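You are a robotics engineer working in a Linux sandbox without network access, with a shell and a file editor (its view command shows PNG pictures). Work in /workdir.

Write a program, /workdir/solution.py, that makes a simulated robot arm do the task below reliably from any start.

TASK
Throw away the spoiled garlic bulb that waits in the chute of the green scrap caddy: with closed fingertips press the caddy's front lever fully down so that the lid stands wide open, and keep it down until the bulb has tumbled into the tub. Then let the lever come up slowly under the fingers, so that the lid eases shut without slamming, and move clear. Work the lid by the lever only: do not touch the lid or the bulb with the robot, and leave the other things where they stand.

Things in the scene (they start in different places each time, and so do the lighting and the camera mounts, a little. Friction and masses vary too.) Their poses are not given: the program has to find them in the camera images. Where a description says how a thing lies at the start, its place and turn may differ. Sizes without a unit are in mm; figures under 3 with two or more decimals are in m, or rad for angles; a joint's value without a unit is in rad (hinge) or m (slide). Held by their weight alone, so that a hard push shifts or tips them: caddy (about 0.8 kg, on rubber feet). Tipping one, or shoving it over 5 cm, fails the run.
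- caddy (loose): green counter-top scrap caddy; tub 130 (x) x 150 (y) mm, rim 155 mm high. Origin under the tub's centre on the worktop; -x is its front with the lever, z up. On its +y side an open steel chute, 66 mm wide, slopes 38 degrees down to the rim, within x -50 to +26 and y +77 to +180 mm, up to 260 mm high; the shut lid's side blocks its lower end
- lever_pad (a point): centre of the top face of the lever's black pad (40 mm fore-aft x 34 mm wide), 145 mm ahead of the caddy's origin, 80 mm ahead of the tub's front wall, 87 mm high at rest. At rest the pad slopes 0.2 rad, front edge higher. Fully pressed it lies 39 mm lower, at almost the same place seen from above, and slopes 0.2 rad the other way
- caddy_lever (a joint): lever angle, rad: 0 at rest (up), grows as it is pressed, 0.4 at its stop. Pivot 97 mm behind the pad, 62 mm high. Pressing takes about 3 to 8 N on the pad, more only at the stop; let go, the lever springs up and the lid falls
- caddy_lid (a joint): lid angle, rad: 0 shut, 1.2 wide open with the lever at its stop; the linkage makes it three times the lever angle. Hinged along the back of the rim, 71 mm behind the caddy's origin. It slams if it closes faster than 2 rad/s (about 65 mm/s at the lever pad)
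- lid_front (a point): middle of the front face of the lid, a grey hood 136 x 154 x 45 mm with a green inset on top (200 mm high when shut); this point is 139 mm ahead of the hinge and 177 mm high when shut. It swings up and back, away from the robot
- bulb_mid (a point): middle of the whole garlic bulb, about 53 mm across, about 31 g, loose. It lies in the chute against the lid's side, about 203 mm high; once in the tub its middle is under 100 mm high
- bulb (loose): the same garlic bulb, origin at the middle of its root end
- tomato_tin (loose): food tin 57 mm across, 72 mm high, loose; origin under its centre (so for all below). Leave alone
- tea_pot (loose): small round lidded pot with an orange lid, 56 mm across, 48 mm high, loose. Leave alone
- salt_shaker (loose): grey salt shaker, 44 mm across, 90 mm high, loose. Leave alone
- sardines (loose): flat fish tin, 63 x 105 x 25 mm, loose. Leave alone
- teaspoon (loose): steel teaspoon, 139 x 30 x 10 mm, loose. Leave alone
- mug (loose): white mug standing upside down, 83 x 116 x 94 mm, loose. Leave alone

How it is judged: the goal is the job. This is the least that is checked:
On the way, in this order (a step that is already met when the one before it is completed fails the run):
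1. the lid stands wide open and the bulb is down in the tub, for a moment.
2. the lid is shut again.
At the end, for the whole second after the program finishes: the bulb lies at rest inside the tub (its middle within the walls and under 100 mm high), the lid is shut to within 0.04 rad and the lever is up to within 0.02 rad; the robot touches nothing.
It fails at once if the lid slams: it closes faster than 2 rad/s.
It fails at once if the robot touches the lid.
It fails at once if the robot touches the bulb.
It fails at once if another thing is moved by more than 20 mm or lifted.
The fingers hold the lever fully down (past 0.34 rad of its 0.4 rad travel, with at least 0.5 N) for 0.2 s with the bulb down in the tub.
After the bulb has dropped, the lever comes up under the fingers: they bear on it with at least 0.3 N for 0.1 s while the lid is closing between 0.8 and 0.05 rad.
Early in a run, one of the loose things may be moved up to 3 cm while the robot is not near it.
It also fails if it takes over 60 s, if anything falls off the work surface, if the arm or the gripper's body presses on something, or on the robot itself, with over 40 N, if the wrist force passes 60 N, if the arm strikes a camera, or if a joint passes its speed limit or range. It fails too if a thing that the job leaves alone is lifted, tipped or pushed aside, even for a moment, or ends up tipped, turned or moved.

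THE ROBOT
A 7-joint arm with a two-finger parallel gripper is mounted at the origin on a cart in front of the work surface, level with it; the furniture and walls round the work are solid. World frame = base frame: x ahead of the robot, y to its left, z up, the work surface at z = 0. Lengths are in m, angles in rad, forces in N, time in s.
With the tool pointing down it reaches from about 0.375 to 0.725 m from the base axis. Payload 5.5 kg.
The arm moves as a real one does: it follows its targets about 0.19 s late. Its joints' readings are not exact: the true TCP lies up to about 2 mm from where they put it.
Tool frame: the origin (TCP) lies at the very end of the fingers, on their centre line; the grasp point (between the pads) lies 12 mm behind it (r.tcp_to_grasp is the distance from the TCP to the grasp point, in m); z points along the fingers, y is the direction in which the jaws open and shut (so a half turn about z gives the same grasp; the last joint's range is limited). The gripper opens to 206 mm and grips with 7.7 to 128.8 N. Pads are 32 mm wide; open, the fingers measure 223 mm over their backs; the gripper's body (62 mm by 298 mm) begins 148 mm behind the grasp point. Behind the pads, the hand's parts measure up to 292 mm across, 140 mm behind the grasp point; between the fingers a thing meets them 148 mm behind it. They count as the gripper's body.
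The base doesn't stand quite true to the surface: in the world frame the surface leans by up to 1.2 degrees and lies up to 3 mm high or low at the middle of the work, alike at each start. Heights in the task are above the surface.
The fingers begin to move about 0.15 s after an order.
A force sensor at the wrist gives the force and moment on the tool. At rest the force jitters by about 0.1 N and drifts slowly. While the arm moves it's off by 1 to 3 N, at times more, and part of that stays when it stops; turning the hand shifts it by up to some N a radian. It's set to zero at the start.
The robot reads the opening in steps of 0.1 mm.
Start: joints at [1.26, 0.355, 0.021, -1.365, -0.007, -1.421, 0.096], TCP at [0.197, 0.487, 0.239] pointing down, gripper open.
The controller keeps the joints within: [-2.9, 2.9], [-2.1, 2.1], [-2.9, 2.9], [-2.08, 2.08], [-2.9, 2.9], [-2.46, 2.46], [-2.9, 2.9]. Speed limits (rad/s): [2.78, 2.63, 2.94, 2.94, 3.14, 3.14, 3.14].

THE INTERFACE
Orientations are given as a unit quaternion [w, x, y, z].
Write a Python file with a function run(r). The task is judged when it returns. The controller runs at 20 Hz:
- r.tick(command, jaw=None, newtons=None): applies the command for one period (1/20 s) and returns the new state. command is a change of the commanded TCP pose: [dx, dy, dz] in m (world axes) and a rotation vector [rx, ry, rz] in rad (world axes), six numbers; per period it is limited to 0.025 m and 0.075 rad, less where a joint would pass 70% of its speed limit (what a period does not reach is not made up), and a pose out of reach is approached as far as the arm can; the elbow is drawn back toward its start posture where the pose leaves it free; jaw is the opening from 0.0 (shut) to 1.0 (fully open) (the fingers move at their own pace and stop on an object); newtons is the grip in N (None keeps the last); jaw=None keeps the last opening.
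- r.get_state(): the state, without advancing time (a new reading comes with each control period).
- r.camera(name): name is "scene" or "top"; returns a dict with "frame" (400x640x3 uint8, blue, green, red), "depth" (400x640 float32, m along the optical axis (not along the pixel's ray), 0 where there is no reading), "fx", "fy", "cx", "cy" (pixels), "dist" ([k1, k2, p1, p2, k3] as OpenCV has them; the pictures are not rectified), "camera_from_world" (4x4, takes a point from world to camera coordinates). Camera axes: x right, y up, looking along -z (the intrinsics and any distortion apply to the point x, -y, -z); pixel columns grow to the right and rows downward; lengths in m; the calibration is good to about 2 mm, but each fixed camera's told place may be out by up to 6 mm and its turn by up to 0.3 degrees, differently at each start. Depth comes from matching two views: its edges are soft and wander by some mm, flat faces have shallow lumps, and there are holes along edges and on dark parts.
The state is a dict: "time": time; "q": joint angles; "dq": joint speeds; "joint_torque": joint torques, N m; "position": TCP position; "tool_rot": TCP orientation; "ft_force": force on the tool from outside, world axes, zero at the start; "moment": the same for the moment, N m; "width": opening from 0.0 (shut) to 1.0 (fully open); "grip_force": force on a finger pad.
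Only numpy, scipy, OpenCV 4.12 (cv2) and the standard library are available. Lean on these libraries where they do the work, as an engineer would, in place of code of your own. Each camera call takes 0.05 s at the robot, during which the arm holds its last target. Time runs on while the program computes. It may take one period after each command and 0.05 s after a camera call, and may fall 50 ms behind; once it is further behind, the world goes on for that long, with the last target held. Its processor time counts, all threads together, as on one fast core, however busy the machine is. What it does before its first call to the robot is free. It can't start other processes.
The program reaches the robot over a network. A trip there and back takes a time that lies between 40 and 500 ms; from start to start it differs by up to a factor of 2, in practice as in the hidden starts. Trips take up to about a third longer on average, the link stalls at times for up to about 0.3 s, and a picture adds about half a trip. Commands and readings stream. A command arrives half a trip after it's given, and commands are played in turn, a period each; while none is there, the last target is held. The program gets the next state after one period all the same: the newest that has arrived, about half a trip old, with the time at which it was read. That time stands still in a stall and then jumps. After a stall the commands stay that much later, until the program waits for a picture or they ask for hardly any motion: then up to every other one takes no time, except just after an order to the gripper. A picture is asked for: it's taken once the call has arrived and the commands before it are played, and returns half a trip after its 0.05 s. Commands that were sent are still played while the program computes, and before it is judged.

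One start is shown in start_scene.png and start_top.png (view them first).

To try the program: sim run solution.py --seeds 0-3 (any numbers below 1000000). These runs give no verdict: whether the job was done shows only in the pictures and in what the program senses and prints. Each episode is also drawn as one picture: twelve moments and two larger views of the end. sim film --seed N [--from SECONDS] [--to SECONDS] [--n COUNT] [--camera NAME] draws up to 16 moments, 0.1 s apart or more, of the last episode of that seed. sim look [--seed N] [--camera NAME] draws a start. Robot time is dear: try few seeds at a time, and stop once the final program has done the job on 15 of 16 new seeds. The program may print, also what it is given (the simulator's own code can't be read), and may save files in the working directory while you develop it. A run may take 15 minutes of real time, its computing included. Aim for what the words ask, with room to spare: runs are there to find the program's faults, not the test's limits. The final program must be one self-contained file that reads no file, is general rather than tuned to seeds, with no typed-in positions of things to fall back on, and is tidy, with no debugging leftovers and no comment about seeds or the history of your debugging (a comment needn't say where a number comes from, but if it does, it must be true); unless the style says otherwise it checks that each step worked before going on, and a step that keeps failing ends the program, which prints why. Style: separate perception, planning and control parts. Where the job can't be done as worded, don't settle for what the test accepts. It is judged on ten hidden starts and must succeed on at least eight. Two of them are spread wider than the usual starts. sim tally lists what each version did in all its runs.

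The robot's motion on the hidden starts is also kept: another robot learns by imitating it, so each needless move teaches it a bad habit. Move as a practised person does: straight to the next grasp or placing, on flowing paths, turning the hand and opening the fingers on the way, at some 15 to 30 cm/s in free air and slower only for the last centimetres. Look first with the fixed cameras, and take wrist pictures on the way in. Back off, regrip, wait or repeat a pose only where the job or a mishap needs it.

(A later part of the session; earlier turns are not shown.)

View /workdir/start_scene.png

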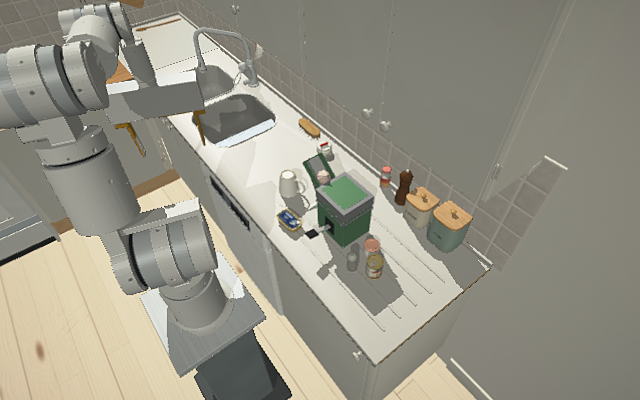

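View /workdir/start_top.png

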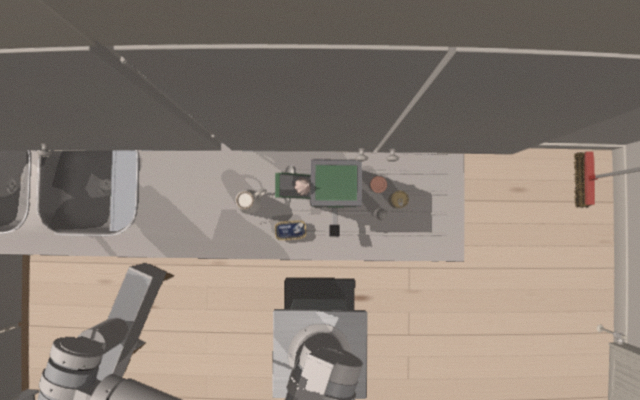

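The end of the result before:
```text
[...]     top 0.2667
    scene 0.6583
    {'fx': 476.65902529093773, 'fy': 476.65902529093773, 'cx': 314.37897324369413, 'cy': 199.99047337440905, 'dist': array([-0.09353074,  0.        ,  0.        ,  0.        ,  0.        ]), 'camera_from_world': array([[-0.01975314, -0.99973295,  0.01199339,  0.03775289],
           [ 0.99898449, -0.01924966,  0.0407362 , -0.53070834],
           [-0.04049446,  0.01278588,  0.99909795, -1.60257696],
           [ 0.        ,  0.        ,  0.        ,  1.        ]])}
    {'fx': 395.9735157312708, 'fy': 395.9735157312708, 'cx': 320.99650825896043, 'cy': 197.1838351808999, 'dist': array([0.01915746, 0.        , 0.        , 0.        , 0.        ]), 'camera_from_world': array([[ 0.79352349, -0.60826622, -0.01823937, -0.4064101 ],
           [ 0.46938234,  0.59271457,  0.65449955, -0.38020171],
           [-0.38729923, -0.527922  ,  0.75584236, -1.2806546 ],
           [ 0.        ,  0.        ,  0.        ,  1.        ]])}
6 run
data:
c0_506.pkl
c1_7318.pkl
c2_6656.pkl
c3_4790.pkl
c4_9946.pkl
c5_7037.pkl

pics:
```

```bash
cd /workdir; cat > vis.py <<'E'
import pickle,glob,cv2,numpy as np
def cloud(c):
    h,w=c['depth'].shape
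    u,v=np.meshgrid(np.arange(w),np.arange(h))
    K=np.array([[c['fx'],0,c['cx']],[0,c['fy'],c['cy']],[0,0,1]])
    n=cv2.undistortPoints(np.stack([u,v],-1).reshape(-1,1,2).astype(np.float64),K,c['dist']).reshape(h,w,2)
    d=c['depth'];P=np.stack([n[...,0]*d,-n[...,1]*d,-d],-1)
    T=np.linalg.inv(c['camera_from_world']);return P@T[:3,:3].T+T[:3,3]
if __name__=='__main__':
  rows=[]
  for f in sorted(glob.glob('data/c*.pkl')):
    d=pickle.load(open(f,'rb'));row=[]
    for n,(x,y) in (('top',(255,125)),('scene',(265,135))):
        c=d[n];P=cloud(c)
        z=cv2.applyColorMap(np.clip((P[...,2]+.02)/.3*255,0,255).astype(np.uint8),cv2.COLORMAP_TURBO);z[c['depth']==0]=0
        for im in (c['frame'],z): row.append(cv2.resize(im[y:y+140,x:x+150],None,fx=3,fy=3,interpolation=cv2.INTER_NEAREST))
    rows.append(np.hstack(row))
  cv2.imwrite('a.png',np.vstack(rows[:3]));cv2.imwrite('b.png',np.vstack(rows[3:6]))
E
python3 vis.py
```

View /workdir/a.png

View /workdir/b.png

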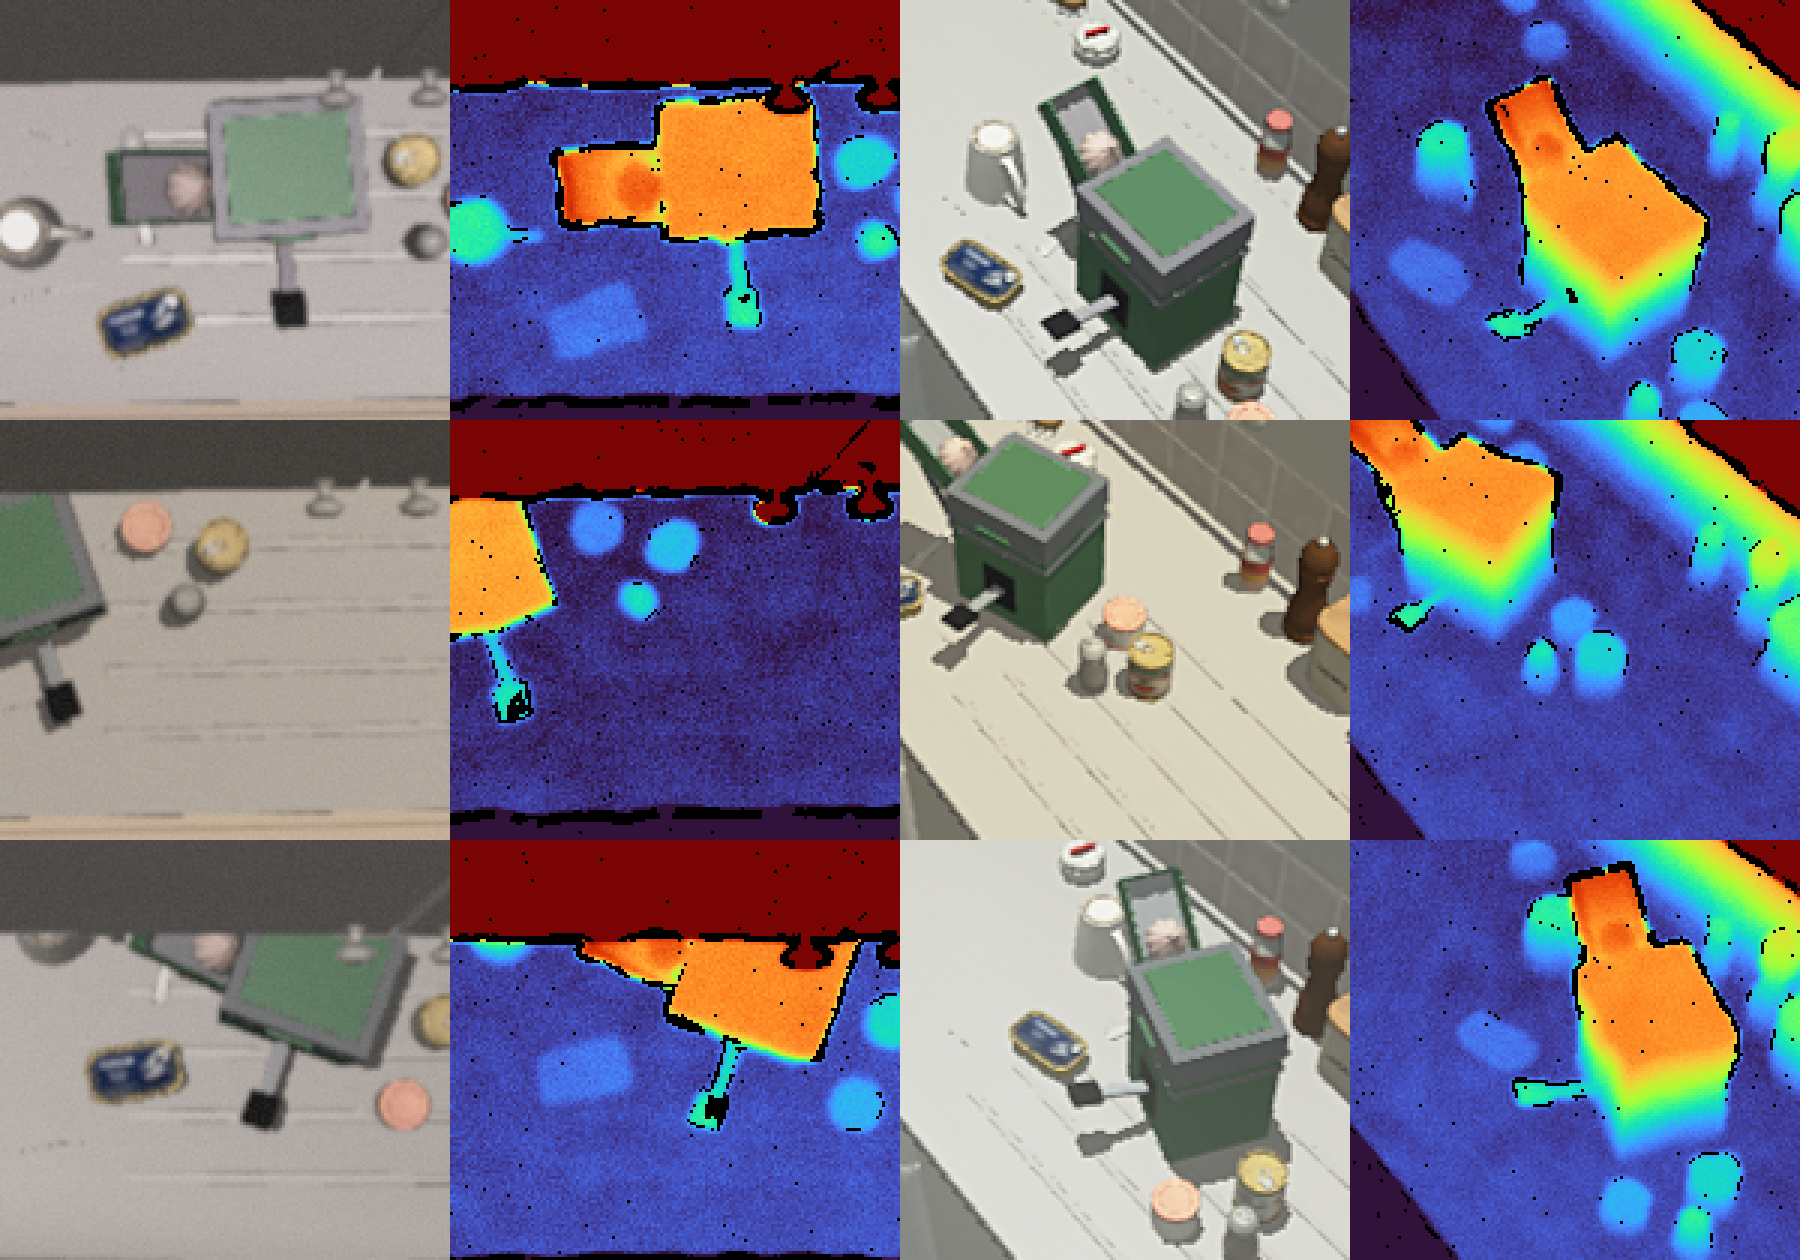

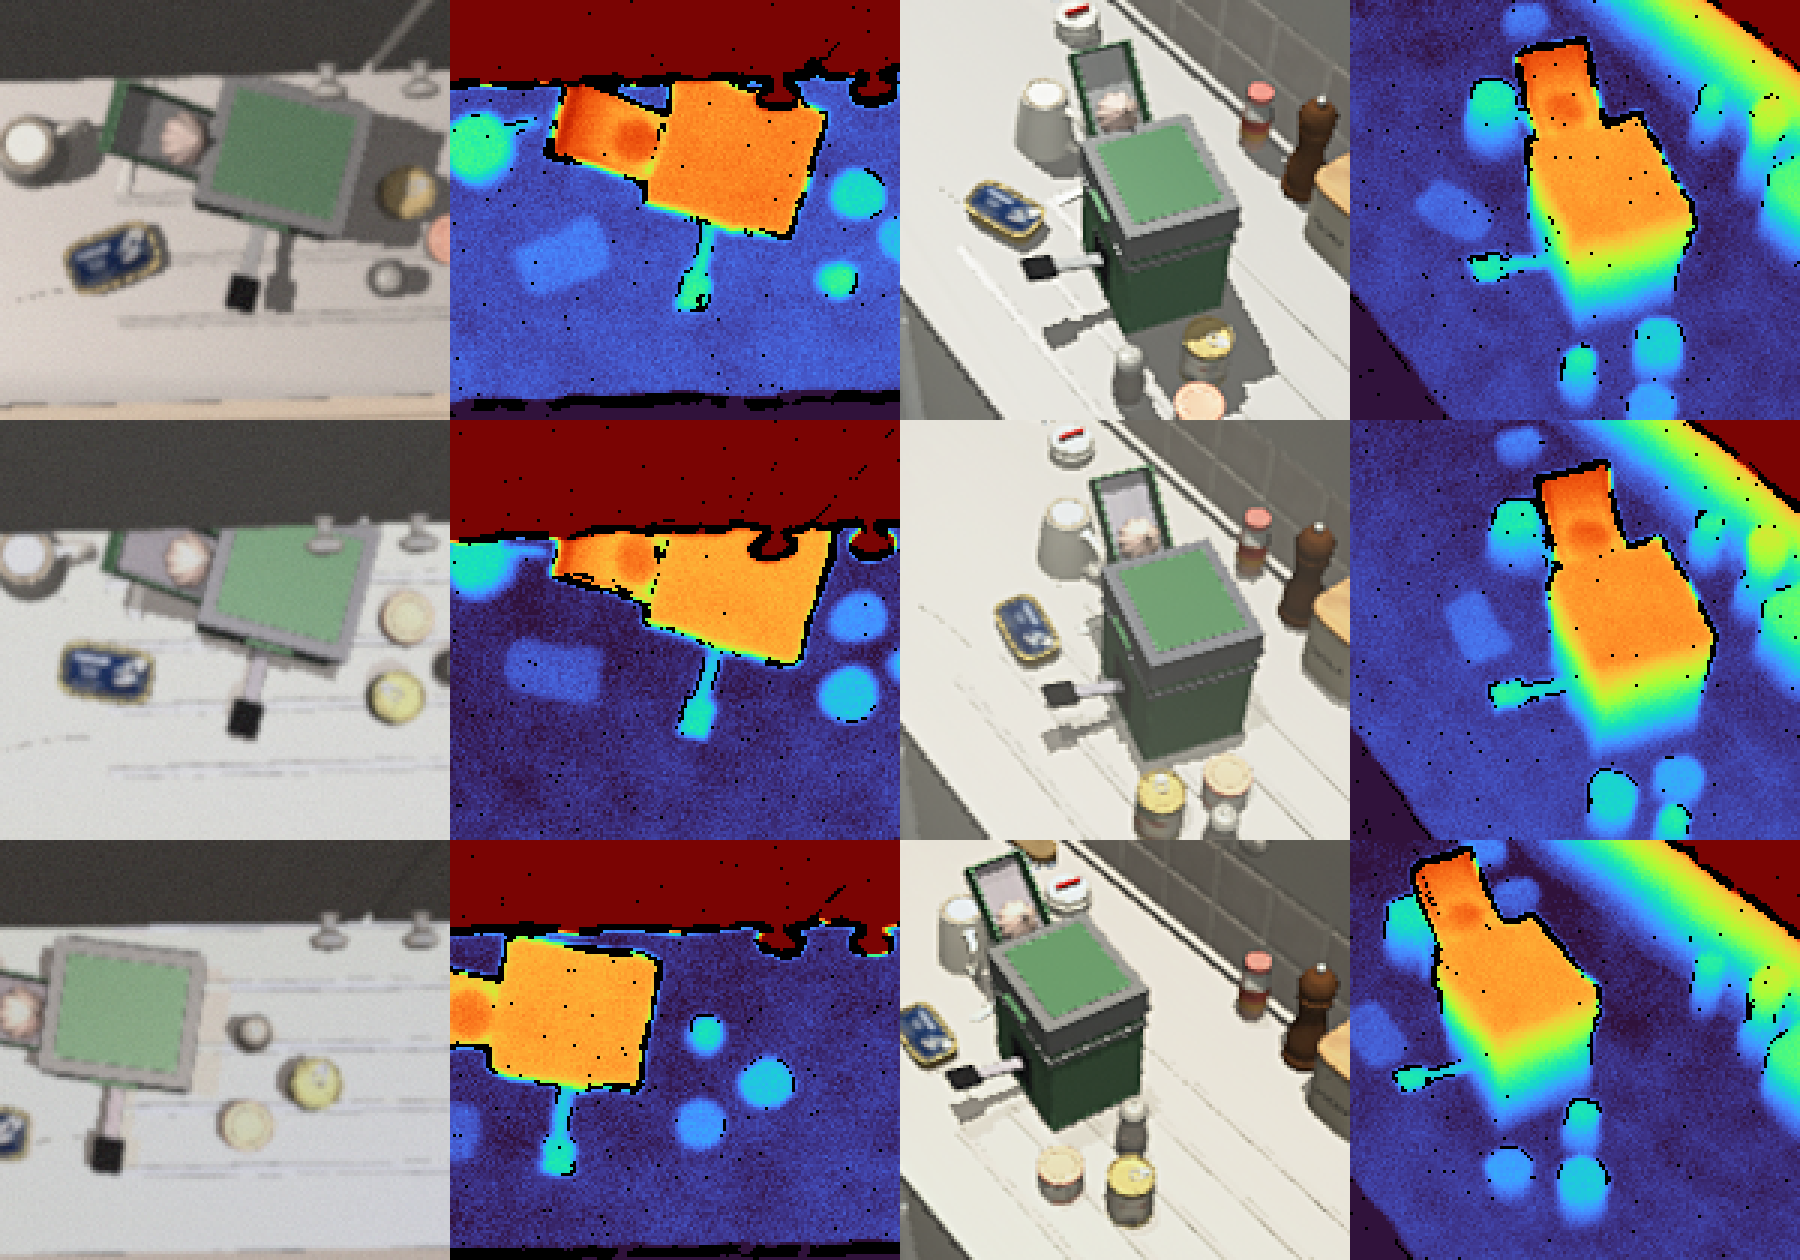

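```bash
cd /workdir; cat > an.py <<'E'
from vis import *
np.set_printoptions(precision=4,suppress=True)
def rays(c):
    c=dict(c);c['depth']=np.ones_like(c['depth']);o=np.linalg.inv(c['camera_from_world'])[:3,3];return o,cloud(c)-o
for f in sorted(glob.glob('data/c*.pkl')):
    d=pickle.load(open(f,'rb'));print(f)
    for n in('top','top2','scene'):
        c=d[n];P=cloud(c);o,R=rays(c)
        m=(c['depth']>0)&(abs(P[...,2])<.03)&(P[...,0]>.36)&(P[...,0]<.75)&(abs(P[...,1])<.4)
        Q=P[m];A=np.c_[Q[:,0]-.55,Q[:,1],np.ones(len(Q))];k=np.ones(len(Q),bool)
        for t in(.012,.008,.006,.006):
            w=np.linalg.lstsq(A[k],Q[k,2],rcond=None)[0];k=abs(A@w-Q[:,2])<t
        H=P[...,2]-((P[...,0]-.55)*w[0]+P[...,1]*w[1]+w[2])
        hsv=cv2.cvtColor(c['frame'],cv2.COLOR_BGR2HSV)
        g=(hsv[...,0]>40)&(hsv[...,0]<85)&(hsv[...,1]>35)&(abs(H-.2)<.015)
        nn,l,st,_=cv2.connectedComponentsWithStats(g.astype(np.uint8));g=l==1+np.argmax(st[1:,4])
        rect=cv2.minAreaRect((P[g][:,:2]*1000).astype(np.float32))
        N=np.array([-w[0],-w[1],1]);t=(w[2]-.55*w[0]+.085-o@N)/(R@N);X=o+R*t[...,None]
        dk=(hsv[...,2]<45)&(np.linalg.norm(X[...,:2]-P[g][:,:2].mean(0),axis=-1)<.19)
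        nn,l,st,_=cv2.connectedComponentsWithStats(dk.astype(np.uint8))
        print(n,'plane',w,'sd',(A@w-Q[:,2])[k].std().round(4),'lid',P[g].mean(0),H[g].mean().round(4),np.round(rect[1]),round(rect[2],1),np.median(hsv[g],0))
        for i in range(1,nn):
            if 30<st[i,4]<200 and X[l==i][:,0].mean()<P[g][:,0].mean()-.09: print('     dark',st[i,4],X[l==i].mean(0),np.median(hsv[l==i],0),np.median(H[(l==i)&(c['depth']>0)]).round(4))
    print(o)
c=d['top'];P=cloud(c);m=(P[...,2]>.3)&(P[...,0]>.55)&(abs(P[...,1])<.3)&(c['depth']>0);print(np.percentile(P[m],[1,5,50,95],axis=0))
E
python3 an.py
```

```text
data/c0_506.pkl
top plane [-0.0189 -0.015  -0.0013] sd 0.003 lid [ 0.5737 -0.0781  0.1992] 0.1998 [102. 120.] 2.4 [ 62.  43. 151.]
     dark 88 [ 0.4288 -0.0861  0.0873] [130.  20.  35.] 0.0833
top2 plane [-0.0158 -0.0157 -0.001 ] sd 0.0031 lid [ 0.5739 -0.0783  0.1996] 0.1998 [103. 120.] 3.3 [ 62.  43. 151.]
     dark 87 [ 0.4287 -0.0866  0.0873] [130.  19.  35.] 0.0838
scene plane [-0.0188 -0.0136 -0.0034] sd 0.0027 lid [ 0.5722 -0.0759  0.1975] 0.2004 [111. 130.] 2.4 [ 64.  83. 145.]
     dark 40 [ 0.427  -0.0849  0.085 ] [106.5  18.5  37. ] 0.0836
[ 0.0032 -0.7141  1.2212]
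data/c1_7318.pkl
top plane [-0.015  -0.0053 -0.0104] sd 0.003 lid [0.5883 0.1976 0.1904] 0.2024 [106. 125.] 17.9 [ 59.  61. 115.]
     dark 89 [0.4483 0.153  0.0753] [40. 27. 28.] 0.0879
top2 plane [-0.018  -0.0047 -0.0103] sd 0.003 lid [0.5882 0.1976 0.1902] 0.2021 [106. 125.] 18.4 [ 59.  61. 115.]
     dark 92 [0.4482 0.153  0.0758] [41.  28.5 28. ] 0.0878
scene plane [-0.0178 -0.0067 -0.0006] sd 0.0027 lid [0.5933 0.1869 0.1978] 0.2004 [116. 132.] 20.5 [ 59.  83. 142.]
     dark 50 [0.455  0.1426 0.0852] [30. 13. 37.] 0.0894
[ 0.0143 -0.7072  1.2107]
data/c2_6656.pkl
top plane [-0.0173 -0.0102  0.0023] sd 0.003 lid [ 0.6147 -0.0835  0.2026] 0.2006 [123.  97.] 70.7 [ 62.  55. 123.]
     dark 86 [ 0.4927 -0.0424  0.0887] [107.5  26.   29. ] 0.0849
top2 plane [-0.0183 -0.0102  0.0024] sd 0.003 lid [ 0.614 -0.083  0.202] 0.1999 [123.  78.] 70.2 [ 62.  55. 123.]
     dark 87 [ 0.4933 -0.0427  0.0889] [45. 26. 29.] 0.0834
scene plane [-0.0225 -0.0045  0.0009] sd 0.0027 lid [ 0.6251 -0.0905  0.1997] 0.2001 [129. 108.] 70.0 [ 64.  73. 150.]
[-0.002  -0.7256  1.2085]
data/c3_4790.pkl
top plane [-0.0187 -0.0075  0.005 ] sd 0.003 lid [ 0.5895 -0.0735  0.2039] 0.1991 [124. 104.] 73.4 [ 61.  61. 121.]
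     dark 73 [ 0.4494 -0.0329  0.0921] [90. 27. 28.] 0.0847
top2 plane [-0.0205 -0.0069  0.0047] sd 0.003 lid [ 0.5896 -0.0737  0.2041] 0.1997 [122. 106.] 73.5 [ 61.  61. 121.]
     dark 74 [ 0.4495 -0.0332  0.092 ] [105.  24.  28.] 0.0793
scene plane [-0.0199 -0.0044 -0.0046] sd 0.0027 lid [ 0.5832 -0.0683  0.1946] 0.1995 [133. 109.] 74.4 [ 63.  77. 163.]
     dark 46 [ 0.4426 -0.0285  0.0827] [105.   11.5  34. ] 0.0831
[-0.0065 -0.7258  1.2172]
data/c4_9946.pkl
top plane [-0.0155 -0.0098 -0.0113] sd 0.003 lid [ 0.5964 -0.085   0.1905] 0.2017 [123. 103.] 72.8 [ 62.  55. 164.]
     dark 76 [ 0.4655 -0.0451  0.0755] [120.  19.  33.] 0.0855
top2 plane [-0.0177 -0.0096 -0.0117] sd 0.003 lid [ 0.5962 -0.0854  0.1898] 0.2015 [124. 103.] 73.5 [ 62.  55. 164.]
     dark 78 [ 0.4651 -0.045   0.0753] [120.  20.  33.] 0.0878
scene plane [-0.0216 -0.0111 -0.002 ] sd 0.0027 lid [ 0.6053 -0.0891  0.1982] 0.2003 [128. 106.] 73.4 [ 61.  73. 161.]
[ 0.0099 -0.7032  1.2324]
data/c5_7037.pkl
top plane [-0.0193 -0.0088 -0.0093] sd 0.003 lid [0.5793 0.0869 0.1904] 0.201 [124. 104.] 81.1 [ 57.  51. 166.]
     dark 75 [0.4341 0.1083 0.077 ] [110.  23.  34.] 0.0843
top2 plane [-0.0186 -0.0093 -0.0091] sd 0.003 lid [0.579  0.0869 0.1901] 0.2005 [123. 105.] 81.3 [ 57.  51. 166.]
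     dark 75 [0.4341 0.1083 0.0771] [60. 21. 35.] 0.0861
scene plane [-0.0207 -0.011  -0.0071] sd 0.0027 lid [0.5797 0.0872 0.1927] 0.2013 [134. 110.] 82.1 [ 60.  81. 158.]
     dark 50 [0.4352 0.1083 0.0791] [30.  13.  33.5] 0.0856
[ 0.005  -0.6979  1.2094]
[[ 0.6249 -0.2889  0.5335]
 [ 0.6281 -0.2532  0.665 ]
 [ 0.6368  0.0168  1.1216]
 [ 0.6398  0.2705  1.2567]]
```

```bash
cd /workdir; cat > percep.py <<'E'
from dataclasses import dataclass

import cv2
import numpy as np
from scipy.spatial.transform import Rotation

# Caddy geometry (m), in its own frame: -x is the front, z is height above the worktop.
PAD = np.array([-0.145, 0.0, 0.087])
PAD_SIZE = np.array([0.040, 0.034])
PAD_TRAVEL = 0.039
LID_TOP = 0.200
BULB = np.array([-0.012, 0.104, 0.203])


class StepFailed(Exception):
    """A step of the job did not work; the message says why."""


@dataclass
class Caddy:
    """Where the caddy stands: its origin on the worktop and its axes, in the world frame."""
    origin: np.ndarray
    axes: np.ndarray

    @classmethod
    def on_surface(cls, surface, xy, yaw):
        up = surface.normal
        left = np.cross(up, [np.cos(yaw), np.sin(yaw), 0.0])
        left /= np.linalg.norm(left)
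        return cls(surface.point(xy), np.column_stack([np.cross(left, up), left, up]))

    @property
    def yaw(self):
        return np.arctan2(self.axes[1, 0], self.axes[0, 0])

    def to_world(self, local):
        return np.asarray(local) @ self.axes.T + self.origin

    def to_local(self, world):
        return (np.asarray(world) - self.origin) @ self.axes


@dataclass
class Surface:
    """The worktop's plane: normal . p = offset."""
    normal: np.ndarray
    offset: float

    def height(self, points):
        return points @ self.normal - self.offset

    def point(self, xy):
        return np.array([*xy, (self.offset - self.normal[:2] @ xy) / self.normal[2]])
E
cat > exp1.py <<'E'
import numpy as np, cv2, pickle, glob
from scipy.spatial.transform import Rotation as Rot
def cloud(c):
    h,w=c['depth'].shape
    u,v=np.meshgrid(np.arange(w),np.arange(h))
    K=np.array([[c['fx'],0,c['cx']],[0,c['fy'],c['cy']],[0,0,1]])
    n=cv2.undistortPoints(np.stack([u,v],-1).reshape(-1,1,2).astype(np.float64),K,c['dist']).reshape(h,w,2)
    d=c['depth'];P=np.stack([n[...,0]*d,-n[...,1]*d,-d],-1)
    T=np.linalg.inv(c['camera_from_world']);return P@T[:3,:3].T+T[:3,3]
def run(r):
    L=[];I=[]
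    s=r.get_state();cmd=s['position'].copy();R=Rot.from_quat(np.roll(s['tool_rot'],-1))
    def go(p,Rn=None,tag=''):
        nonlocal cmd,R,s
        rv=np.zeros(3) if Rn is None else (Rn*R.inv()).as_rotvec()
        s=r.tick(np.r_[p-cmd,rv],jaw=0.);cmd=p.copy();R=R if Rn is None else Rn
        L.append((tag,cmd.copy(),s))
    def pic(t):
        for n in('scene','top'): I.append((t,n,r.camera(n),r.get_state()))
    pic('start')
    pad=np.array([.428,-.0855,.087]);yaw=.055
    Rg=Rot.from_euler('z',yaw)*Rot.from_euler('x',np.pi);R0=R;p0=cmd.copy();h=pad+[0,0,.045]
    dr=(Rg*R0.inv()).as_rotvec()
    for i in range(1,66):
        t=i/65;u=t**3*(10-15*t+6*t*t)
        c=np.array([.40,.25,.24]);c2=h+[0,0.05,.07]
        go((1-u)**3*p0+3*u*(1-u)**2*c+3*u*u*(1-u)*c2+u**3*h,Rot.from_rotvec(dr*u)*R0,'fly')
    pic('hover')
    for i in range(20): go(cmd+[0,0,-.0015],tag='desc')
    f0=np.mean([l[2]['ft_force'][2] for l in L[-5:]])
    while cmd[2]>.075: go(cmd+[0,0,-.001],tag='press')
    while cmd[2]>.040 and s['ft_force'][2]-f0<11: go(cmd+[0,0,-.0004],tag='press2')
    for i in range(15): go(cmd,tag='hold')
    pic('down')
    for i in range(15): go(cmd,tag='hold')
    while cmd[2]<.11: go(cmd+[0,0,.001],tag='up')
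    for i in range(10): go(cmd,tag='hold')
    pic('end')
    pickle.dump((L,I),open('/workdir/data/e1.pkl','wb'))
E
sim run exp1.py --seeds 0 --film; python3 - <<'E'
import pickle,numpy as np
np.set_printoptions(precision=1,suppress=True,linewidth=160)
L,I=pickle.load(open('/workdir/data/e1.pkl','rb'))
for i,(t,c,s) in enumerate(L):
    if i%(4 if t=='fly' else 2)==0: print(t,'%.2f'%s['time'],c*1000,s['position']*1000,s['ft_force'],'%.2f'%s['width'],np.round(s['q'][3],2))
E
ls pics
```

```text
seed 0: ran (19.4 s)
  peaks (forces smoothed over 0.04 s; joint_speed as a share of its limit): {'wrist_N': 1.27, 'joint_speed': 0.26}
seed 0 drawn, picture: /workdir/pics/film_7_0.png
1 run
fly 0.58 [196.9 486.2 238.1] [197.  486.7 238.4] [-0.1 -0.2 -0.1] 1.00 -1.37
fly 0.78 [199.3 483.4 238.1] [196.9 486.7 238.4] [-0.1 -0.1 -0.1] 1.00 -1.37
fly 0.97 [209.6 471.1 238.2] [197.  486.7 238.4] [ 0.  -0.2 -0.2] 0.90 -1.37
fly 1.18 [230.4 444.8 238. ] [199.7 484.1 238.7] [-0.9  0.8 -0.1] 0.65 -1.37
fly 1.38 [260.7 402.5 237.2] [212.7 467.9 238.4] [-0.7  1.3 -1. ] 0.41 -1.39
fly 1.58 [296.8 344.6 234.7] [236.7 437.3 238.4] [-0.3  1.5  0.1] 0.15 -1.44
fly 1.78 [333.4 274.4 229.8] [268.5 392.1 237.3] [-1.2  1.3 -0.2] 0.00 -1.49
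fly 1.98 [365.9 197.5 221.8] [304.7 332.3 234.6] [0.4 0.4 0. ] 0.00 -1.55
fly 2.17 [391.3 121.3 210.4] [339.  264.2 229.5] [-0.1  0.3  0.1] 0.00 -1.6
fly 2.38 [408.8  53.3 196.4] [371.3 184.6 220.8] [ 0.8 -0.7 -0.8] 0.00 -1.64
fly 2.58 [419.3  -1.1 180.9] [395.7 110.4 211.8] [ 1.1 -0.9  0.5] 0.00 -1.67
fly 2.78 [424.7 -39.7 165.5] [411.6  44.4 197.5] [ 2.4 -1.2 -1.1] 0.00 -1.68
fly 2.98 [427.  -63.9 151.9] [420.7  -7.9 182. ] [ 1.4 -2.3  0.1] 0.00 -1.68
fly 3.18 [427.8 -77.  141.6] [425.2 -44.7 167. ] [ 1.4 -2.1 -0.4] 0.00 -1.69
fly 3.38 [428.  -83.  135.2] [426.7 -68.8 154. ] [ 1.5 -1.7 -0.4] 0.00 -1.7
fly 3.58 [428.  -85.2 132.4] [427.4 -79.1 142.4] [ 1.5 -1.5 -0.5] 0.00 -1.71
fly 3.78 [428.  -85.5 132. ] [428.1 -81.7 135.5] [ 1.5 -1.6 -0.1] 0.00 -1.72
desc 4.52 [428.  -85.5 129. ] [428.2 -85.1 132.4] [ 1.4 -1.5 -0.3] 0.00 -1.73
desc 4.61 [428.  -85.5 126. ] [428.3 -84.9 132.4] [ 1.4 -1.3 -0.2] 0.00 -1.73
desc 4.70 [428.  -85.5 123. ] [428.3 -84.8 132.2] [ 1.2 -1.2  0.1] 0.00 -1.73
desc 4.82 [428.  -85.5 120. ] [428.7 -85.2 130.7] [ 1.6 -1.5 -0. ] 0.00 -1.73
desc 4.91 [428.  -85.5 117. ] [428.4 -85.  128.4] [ 1.6 -1.3 -0. ] 0.00 -1.74
desc 5.02 [428.  -85.5 114. ] [428.1 -85.  125.5] [ 1.4 -1.4 -0.2] 0.00 -1.74
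desc 5.11 [428.  -85.5 111. ] [428.3 -85.1 123.1] [ 1.1 -1.4 -0.2] 0.00 -1.75
desc 5.22 [428.  -85.5 108. ] [428.7 -85.1 120.4] [ 1.6 -1.7  0.2] 0.00 -1.76
desc 5.32 [428.  -85.5 105. ] [429.  -85.1 117.9] [ 1.7 -1.3 -0.5] 0.00 -1.76
desc 5.42 [428.  -85.5 102. ] [429.1 -85.  115. ] [ 1.4 -1.2 -0. ] 0.00 -1.77
press 5.52 [428.  -85.5 100. ] [428.8 -85.1 111.4] [ 1.3 -1.7  0.2] 0.00 -1.78
press 5.62 [428.  -85.5  98. ] [428.5 -85.1 107.8] [ 1.2 -1.1 -0. ] 0.00 -1.78
press 5.72 [428.  -85.5  96. ] [428.2 -85.1 104.5] [ 1.8 -1.7 -0.2] 0.00 -1.79
press 5.81 [428.  -85.5  94. ] [428.1 -85.1 102.1] [ 1.5 -1.1 -0.2] 0.00 -1.79
press 5.92 [428.  -85.5  92. ] [428.2 -85.1  99.8] [ 1.7 -1.6  0. ] 0.00 -1.8
press 6.01 [428.  -85.5  90. ] [428.3 -85.2  98. ] [ 1.6 -1.1  0. ] 0.00 -1.8
press 6.12 [428.  -85.5  88. ] [428.3 -85.1  95.8] [ 1.4 -1.1 -0.2] 0.00 -1.81
press 6.21 [428.  -85.5  86. ] [428.3 -85.1  93.9] [ 1.5 -1.5 -0. ] 0.00 -1.81
press 6.32 [428.  -85.5  84. ] [428.2 -85.1  91.7] [ 1.3 -1.4  0.1] 0.00 -1.81
press 6.42 [428.  -85.5  82. ] [428.2 -85.1  89.7] [ 1.2 -1.3 -0.1] 0.00 -1.82
press 6.51 [428.  -85.5  80. ] [428.2 -85.1  87.9] [ 1.  -1.5  0. ] 0.00 -1.82
press 6.61 [428.  -85.5  78. ] [428.2 -85.1  85.9] [ 1.4 -1.3 -0.1] 0.00 -1.82
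press 6.72 [428.  -85.5  76. ] [428.2 -85.1  83.7] [ 1.6 -1.3  0.1] 0.00 -1.83
press2 6.82 [428.  -85.5  74.6] [428.2 -85.2  81.7] [ 1.3 -1.3 -0.2] 0.00 -1.83
press2 6.91 [428.  -85.5  73.8] [428.2 -85.1  79.9] [ 1.2 -1.   0.3] 0.00 -1.83
press2 7.02 [428.  -85.5  73. ] [428.2 -85.1  77.7] [ 1.4 -1.4 -0.1] 0.00 -1.84
press2 7.11 [428.  -85.5  72.2] [428.1 -85.1  76. ] [ 1.2 -1.1 -0.1] 0.00 -1.84
press2 7.22 [428.  -85.5  71.4] [428.  -85.1  74.8] [ 1.4 -1.  -0.1] 0.00 -1.84
press2 7.32 [428.  -85.5  70.6] [428.3 -85.1  74. ] [ 1.6 -1.3 -0.1] 0.00 -1.84
press2 7.42 [428.  -85.5  69.8] [428.3 -85.1  73.2] [ 1.4 -1.4 -0. ] 0.00 -1.85
press2 7.52 [428.  -85.5  69. ] [428.3 -85.1  72.4] [ 1.7 -1.3 -0. ] 0.00 -1.85
press2 7.61 [428.  -85.5  68.2] [428.3 -85.1  71.6] [ 1.7 -1.2 -0.1] 0.00 -1.85
press2 7.72 [428.  -85.5  67.4] [428.2 -85.1  70.8] [ 1.8 -1.1 -0.2] 0.00 -1.85
press2 7.81 [428.  -85.5  66.6] [428.2 -85.1  70. ] [ 1.8 -1.1 -0.2] 0.00 -1.85
press2 7.91 [428.  -85.5  65.8] [428.3 -85.1  69.2] [ 1.7 -1.1  0.2] 0.00 -1.85
press2 8.01 [428.  -85.5  65. ] [428.2 -85.1  68.4] [ 1.5 -1.4  0. ] 0.00 -1.85
press2 8.12 [428.  -85.5  64.2] [428.2 -85.1  67.5] [ 1.6 -1.2  0.1] 0.00 -1.86
press2 8.22 [428.  -85.5  63.4] [428.2 -85.1  66.7] [ 1.4 -1.3  0.1] 0.00 -1.86
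press2 8.32 [428.  -85.5  62.6] [428.2 -85.1  65.9] [ 1.4 -1.4  0.3] 0.00 -1.86
press2 8.42 [428.  -85.5  61.8] [428.2 -85.1  65.1] [ 1.3 -1.4  0.3] 0.00 -1.86
press2 8.52 [428.  -85.5  61. ] [428.2 -85.2  64.4] [ 1.4 -1.3  0.1] 0.00 -1.86
press2 8.62 [428.  -85.5  60.2] [428.2 -85.1  63.5] [ 1.5 -1.6 -0. ] 0.00 -1.86
press2 8.72 [428.  -85.5  59.4] [428.2 -85.1  62.7] [ 1.5 -1.4  0.2] 0.00 -1.86
press2 8.81 [428.  -85.5  58.6] [428.2 -85.1  62. ] [ 1.5 -1.3 -0. ] 0.00 -1.87
press2 8.91 [428.  -85.5  57.8] [428.3 -85.1  61.2] [ 1.5 -1.4  0.1] 0.00 -1.87
press2 9.02 [428.  -85.5  57. ] [428.2 -85.2  60.3] [ 1.3 -1.5  0.1] 0.00 -1.87
press2 9.12 [428.  -85.5  56.2] [428.3 -85.2  59.6] [ 1.2 -1.6  0.1] 0.00 -1.87
press2 9.21 [428.  -85.5  55.4] [428.2 -85.1  58.8] [ 1.3 -1.6 -0.1] 0.00 -1.87
press2 9.32 [428.  -85.5  54.6] [428.2 -85.1  58. ] [ 1.4 -1.4  0. ] 0.00 -1.87
press2 9.42 [428.  -85.5  53.8] [428.2 -85.1  57.1] [ 1.5 -1.4  0. ] 0.00 -1.87
press2 9.45 [428.  -85.5  53. ] [428.2 -85.1  56.9] [ 1.4 -1.4  0. ] 0.00 -1.87
press2 9.61 [428.  -85.5  52.2] [428.3 -85.1  55.6] [ 1.6 -1.6  0.2] 0.00 -1.88
press2 9.72 [428.  -85.5  51.4] [428.2 -85.1  54.7] [ 1.3 -1.6 -0.1] 0.00 -1.88
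press2 9.81 [428.  -85.5  50.6] [428.2 -85.1  54.1] [ 1.5 -1.7  0.1] 0.00 -1.88
press2 9.91 [428.  -85.5  49.8] [428.3 -85.1  53.3] [ 1.4 -1.5  0.2] 0.00 -1.88
press2 10.02 [428.  -85.5  49. ] [428.2 -85.1  52.5] [ 1.2 -1.5  0. ] 0.00 -1.88
press2 10.12 [428.  -85.5  48.2] [428.2 -85.1  51.6] [ 1.6 -1.3  0.1] 0.00 -1.88
press2 10.21 [428.  -85.5  47.4] [428.2 -85.1  50.9] [ 1.4 -1.3  0. ] 0.00 -1.88
press2 10.32 [428.  -85.5  46.6] [428.2 -85.1  50.1] [ 1.5 -1.6  0.1] 0.00 -1.88
press2 10.42 [428.  -85.5  45.8] [428.2 -85.2  49.3] [ 1.5 -1.3  0.2] 0.00 -1.88
press2 10.52 [428.  -85.5  45. ] [428.2 -85.2  48.5] [ 1.5 -1.2  0. ] 0.00 -1.89
press2 10.62 [428.  -85.5  44.2] [428.2 -85.2  47.7] [ 1.5 -1.4  0.2] 0.00 -1.89
press2 10.71 [428.  -85.5  43.4] [428.2 -85.2  47. ] [ 1.6 -1.4  0.2] 0.00 -1.89
press2 10.82 [428.  -85.5  42.6] [428.2 -85.2  46.1] [ 1.4 -1.5  0.2] 0.00 -1.89
press2 10.92 [428.  -85.5  41.8] [428.2 -85.2  45.3] [ 1.6 -1.3  0.1] 0.00 -1.89
press2 11.02 [428.  -85.5  41. ] [428.2 -85.3  44.5] [ 1.6 -1.4 -0.1] 0.00 -1.89
press2 11.12 [428.  -85.5  40.2] [428.2 -85.3  43.7] [ 1.2 -1.5 -0.2] 0.00 -1.89
hold 11.22 [428.  -85.5  39.8] [428.2 -85.4  42.9] [ 1.1 -1.3 -0.5] 0.00 -1.89
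hold 11.32 [428.  -85.5  39.8] [428.2 -85.4  42.1] [ 1.2 -1.5 -0.2] 0.00 -1.89
hold 11.42 [428.  -85.5  39.8] [428.2 -85.5  41.3] [ 1.3 -1.6 -0.3] 0.00 -1.9
hold 11.51 [428.  -85.5  39.8] [428.1 -85.5  40.7] [ 1.4 -1.3 -0.4] 0.00 -1.9
hold 11.62 [428.  -85.5  39.8] [428.1 -85.4  40.3] [ 1.3 -1.3 -0.2] 0.00 -1.9
hold 11.71 [428.  -85.5  39.8] [428.2 -85.4  40.2] [ 1.4 -1.3 -0. ] 0.00 -1.9
hold 11.81 [428.  -85.5  39.8] [428.2 -85.4  40.2] [ 1.5 -1.3  0. ] 0.00 -1.9
hold 11.92 [428.  -85.5  39.8] [428.1 -85.3  40.1] [ 1.7 -1.3 -0. ] 0.00 -1.9
hold 12.66 [428.  -85.5  39.8] [428.1 -85.   39.9] [ 1.6 -1.2  0. ] 0.00 -1.9
hold 12.75 [428.  -85.5  39.8] [428.  -85.   39.9] [ 1.5 -1.3 -0.1] 0.00 -1.9
hold 12.87 [428.  -85.5  39.8] [428.1 -85.   39.9] [ 1.5 -1.3 -0. ] 0.00 -1.9
hold 12.96 [428.  -85.5  39.8] [428.  -85.   39.9] [ 1.6 -1.3 -0. ] 0.00 -1.9
hold 13.07 [428.  -85.5  39.8] [428.  -84.9  39.9] [ 1.7 -1.2  0. ] 0.00 -1.9
hold 13.17 [428.  -85.5  39.8] [428.2 -84.7  39.8] [ 1.6 -1.1  0.1] 0.00 -1.9
hold 13.26 [428.  -85.5  39.8] [428.  -84.8  39.8] [ 1.6 -1.3  0. ] 0.00 -1.9
up 13.37 [428.  -85.5  40.8] [427.6 -84.8  39.6] [ 1.3 -1.4  0. ] 0.00 -1.9
up 13.46 [428.  -85.5  42.8] [427.7 -84.8  39.6] [ 1.3 -1.3  0. ] 0.00 -1.9
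up 13.57 [428.  -85.5  44.8] [427.7 -84.9  39.6] [ 1.2 -1.3 -0. ] 0.00 -1.9
up 13.67 [428.  -85.5  46.8] [427.7 -85.1  39.7] [ 1.4 -1.3 -0.3] 0.00 -1.9
up 13.76 [428.  -85.5  48.8] [428.2 -85.4  40.5] [ 1.6 -1.3 -0.3] 0.00 -1.9
up 13.87 [428.  -85.5  50.8] [427.3 -85.4  42.4] [ 0.9 -1.2 -0. ] 0.00 -1.9
up 13.97 [428.  -85.5  52.8] [426.4 -85.1  44.7] [ 0.6 -1.2  0.1] 0.00 -1.9
up 14.07 [428.  -85.5  54.8] [427.6 -85.3  47.3] [ 1.5 -1.   0.1] 0.00 -1.89
up 14.16 [428.  -85.5  56.8] [428.4 -85.3  49.6] [ 1.6 -1.1  0. ] 0.00 -1.89
up 14.27 [428.  -85.5  58.8] [428.3 -85.3  51.8] [ 1.3 -1.5 -0.2] 0.00 -1.89
up 14.35 [428.  -85.5  60.8] [428.1 -85.4  53.4] [ 1.5 -1.3 -0.2] 0.00 -1.88
up 14.47 [428.  -85.5  62.8] [428.1 -85.5  55.8] [ 1.6 -1.5  0.1] 0.00 -1.88
up 14.57 [428.  -85.5  64.8] [428.1 -85.6  57.8] [ 1.4 -1.6 -0. ] 0.00 -1.88
up 14.67 [428.  -85.5  66.8] [428.1 -85.6  59.8] [ 1.5 -1.3 -0.3] 0.00 -1.88
up 14.77 [428.  -85.5  68.8] [428.1 -85.7  61.9] [ 1.6 -1.2 -0. ] 0.00 -1.87
up 14.87 [428.  -85.5  70.8] [428.1 -85.9  63.9] [ 1.4 -1.5 -0.3] 0.00 -1.87
up 14.97 [428.  -85.5  72.8] [428.  -85.9  65.9] [ 1.4 -1.3  0. ] 0.00 -1.87
up 15.06 [428.  -85.5  74.8] [427.9 -86.   67.8] [ 1.3 -1.3  0.2] 0.00 -1.87
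up 15.16 [428.  -85.5  76.8] [428.1 -85.8  69.8] [ 1.1 -1.4 -0.1] 0.00 -1.86
up 15.27 [428.  -85.5  78.8] [428.1 -85.4  71.9] [ 1.5 -1.4 -0.2] 0.00 -1.86
up 15.36 [428.  -85.5  80.8] [428.1 -85.3  73.7] [ 1.6 -1.6 -0.4] 0.00 -1.86
up 15.47 [428.  -85.5  82.8] [428.2 -85.3  75.9] [ 1.3 -1.4 -0.2] 0.00 -1.86
up 15.57 [428.  -85.5  84.8] [428.2 -85.1  77.9] [ 1.6 -1.6 -0.2] 0.00 -1.86
up 15.67 [428.  -85.5  86.8] [428.2 -85.   79.9] [ 2.  -1.3 -0.3] 0.00 -1.85
up 15.77 [428.  -85.5  88.8] [428.2 -84.8  81.9] [ 1.7 -1.3 -0.2] 0.00 -1.85
up 15.87 [428.  -85.5  90.8] [428.3 -84.7  83.9] [ 1.4 -1.1 -0.2] 0.00 -1.85
up 15.97 [428.  -85.5  92.8] [428.3 -84.5  85.9] [ 1.5 -1.  -0.2] 0.00 -1.85
up 16.05 [428.  -85.5  94.8] [428.4 -84.4  87.6] [ 1.5 -1.5 -0.1] 0.00 -1.84
up 16.17 [428.  -85.5  96.8] [428.4 -84.1  89.9] [ 1.4 -1.4 -0.2] 0.00 -1.84
up 16.26 [428.  -85.5  98.8] [428.4 -84.   91.7] [ 1.4 -1.4 -0. ] 0.00 -1.84
up 16.37 [428.  -85.5 100.8] [428.5 -83.9  93.9] [ 1.2 -1.6 -0.1] 0.00 -1.84
up 16.40 [428.  -85.5 102.8] [428.4 -84.   94.5] [ 1.1 -1.5 -0.1] 0.00 -1.83
up 16.57 [428.  -85.5 104.8] [428.3 -84.7  97.9] [ 1.6 -1.2 -0.2] 0.00 -1.83
up 16.65 [428.  -85.5 106.8] [428.3 -85.   99.5] [ 1.4 -1.2 -0.1] 0.00 -1.83
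up 16.76 [428.  -85.5 108.8] [428.3 -85.1 101.4] [ 1.4 -1.1 -0.2] 0.00 -1.83
up 16.87 [428.  -85.5 110.8] [428.1 -85.1 103.4] [ 1.7 -1.4 -0.1] 0.00 -1.82
hold 16.97 [428.  -85.5 110.8] [428.1 -85.1 105.3] [ 1.3 -1.7 -0.1] 0.00 -1.82
hold 17.07 [428.  -85.5 110.8] [428.2 -85.1 107.4] [ 1.6 -1.5  0.1] 0.00 -1.82
hold 17.17 [428.  -85.5 110.8] [428.3 -85.1 109.4] [ 1.4 -1.3  0.2] 0.00 -1.82
hold 17.26 [428.  -85.5 110.8] [428.5 -85.1 110.7] [ 1.5 -1.5  0. ] 0.00 -1.81
hold 17.37 [428.  -85.5 110.8] [428.5 -85.1 111.1] [ 1.5 -1.5 -0.2] 0.00 -1.81
film_7_0.png
```

View /workdir/pics/film_7_0.png

```bash
cd /workdir; cat > show.py <<'E'
import pickle,sys,cv2,numpy as np
L,I=pickle.load(open(sys.argv[1],'rb'))[:2]
rows={'scene':[],'top':[]}
for t,n,c,s in I:
    x,y=(220,90) if n=='scene' else (220,110)
    im=cv2.resize(c['frame'][y:y+190,x:x+190],None,fx=2.5,fy=2.5,interpolation=cv2.INTER_CUBIC)
    cv2.putText(im,'%s %.1f'%(t,s['time']),(5,20),0,.6,(0,0,255),2);rows[n].append(im)
k=max(map(len,rows.values()))
cv2.imwrite('a.png',np.vstack([np.hstack(v+[v[0]*0]*(k-len(v))) for v in rows.values()]))
E
python3 show.py data/e1.pkl
```

View /workdir/a.png

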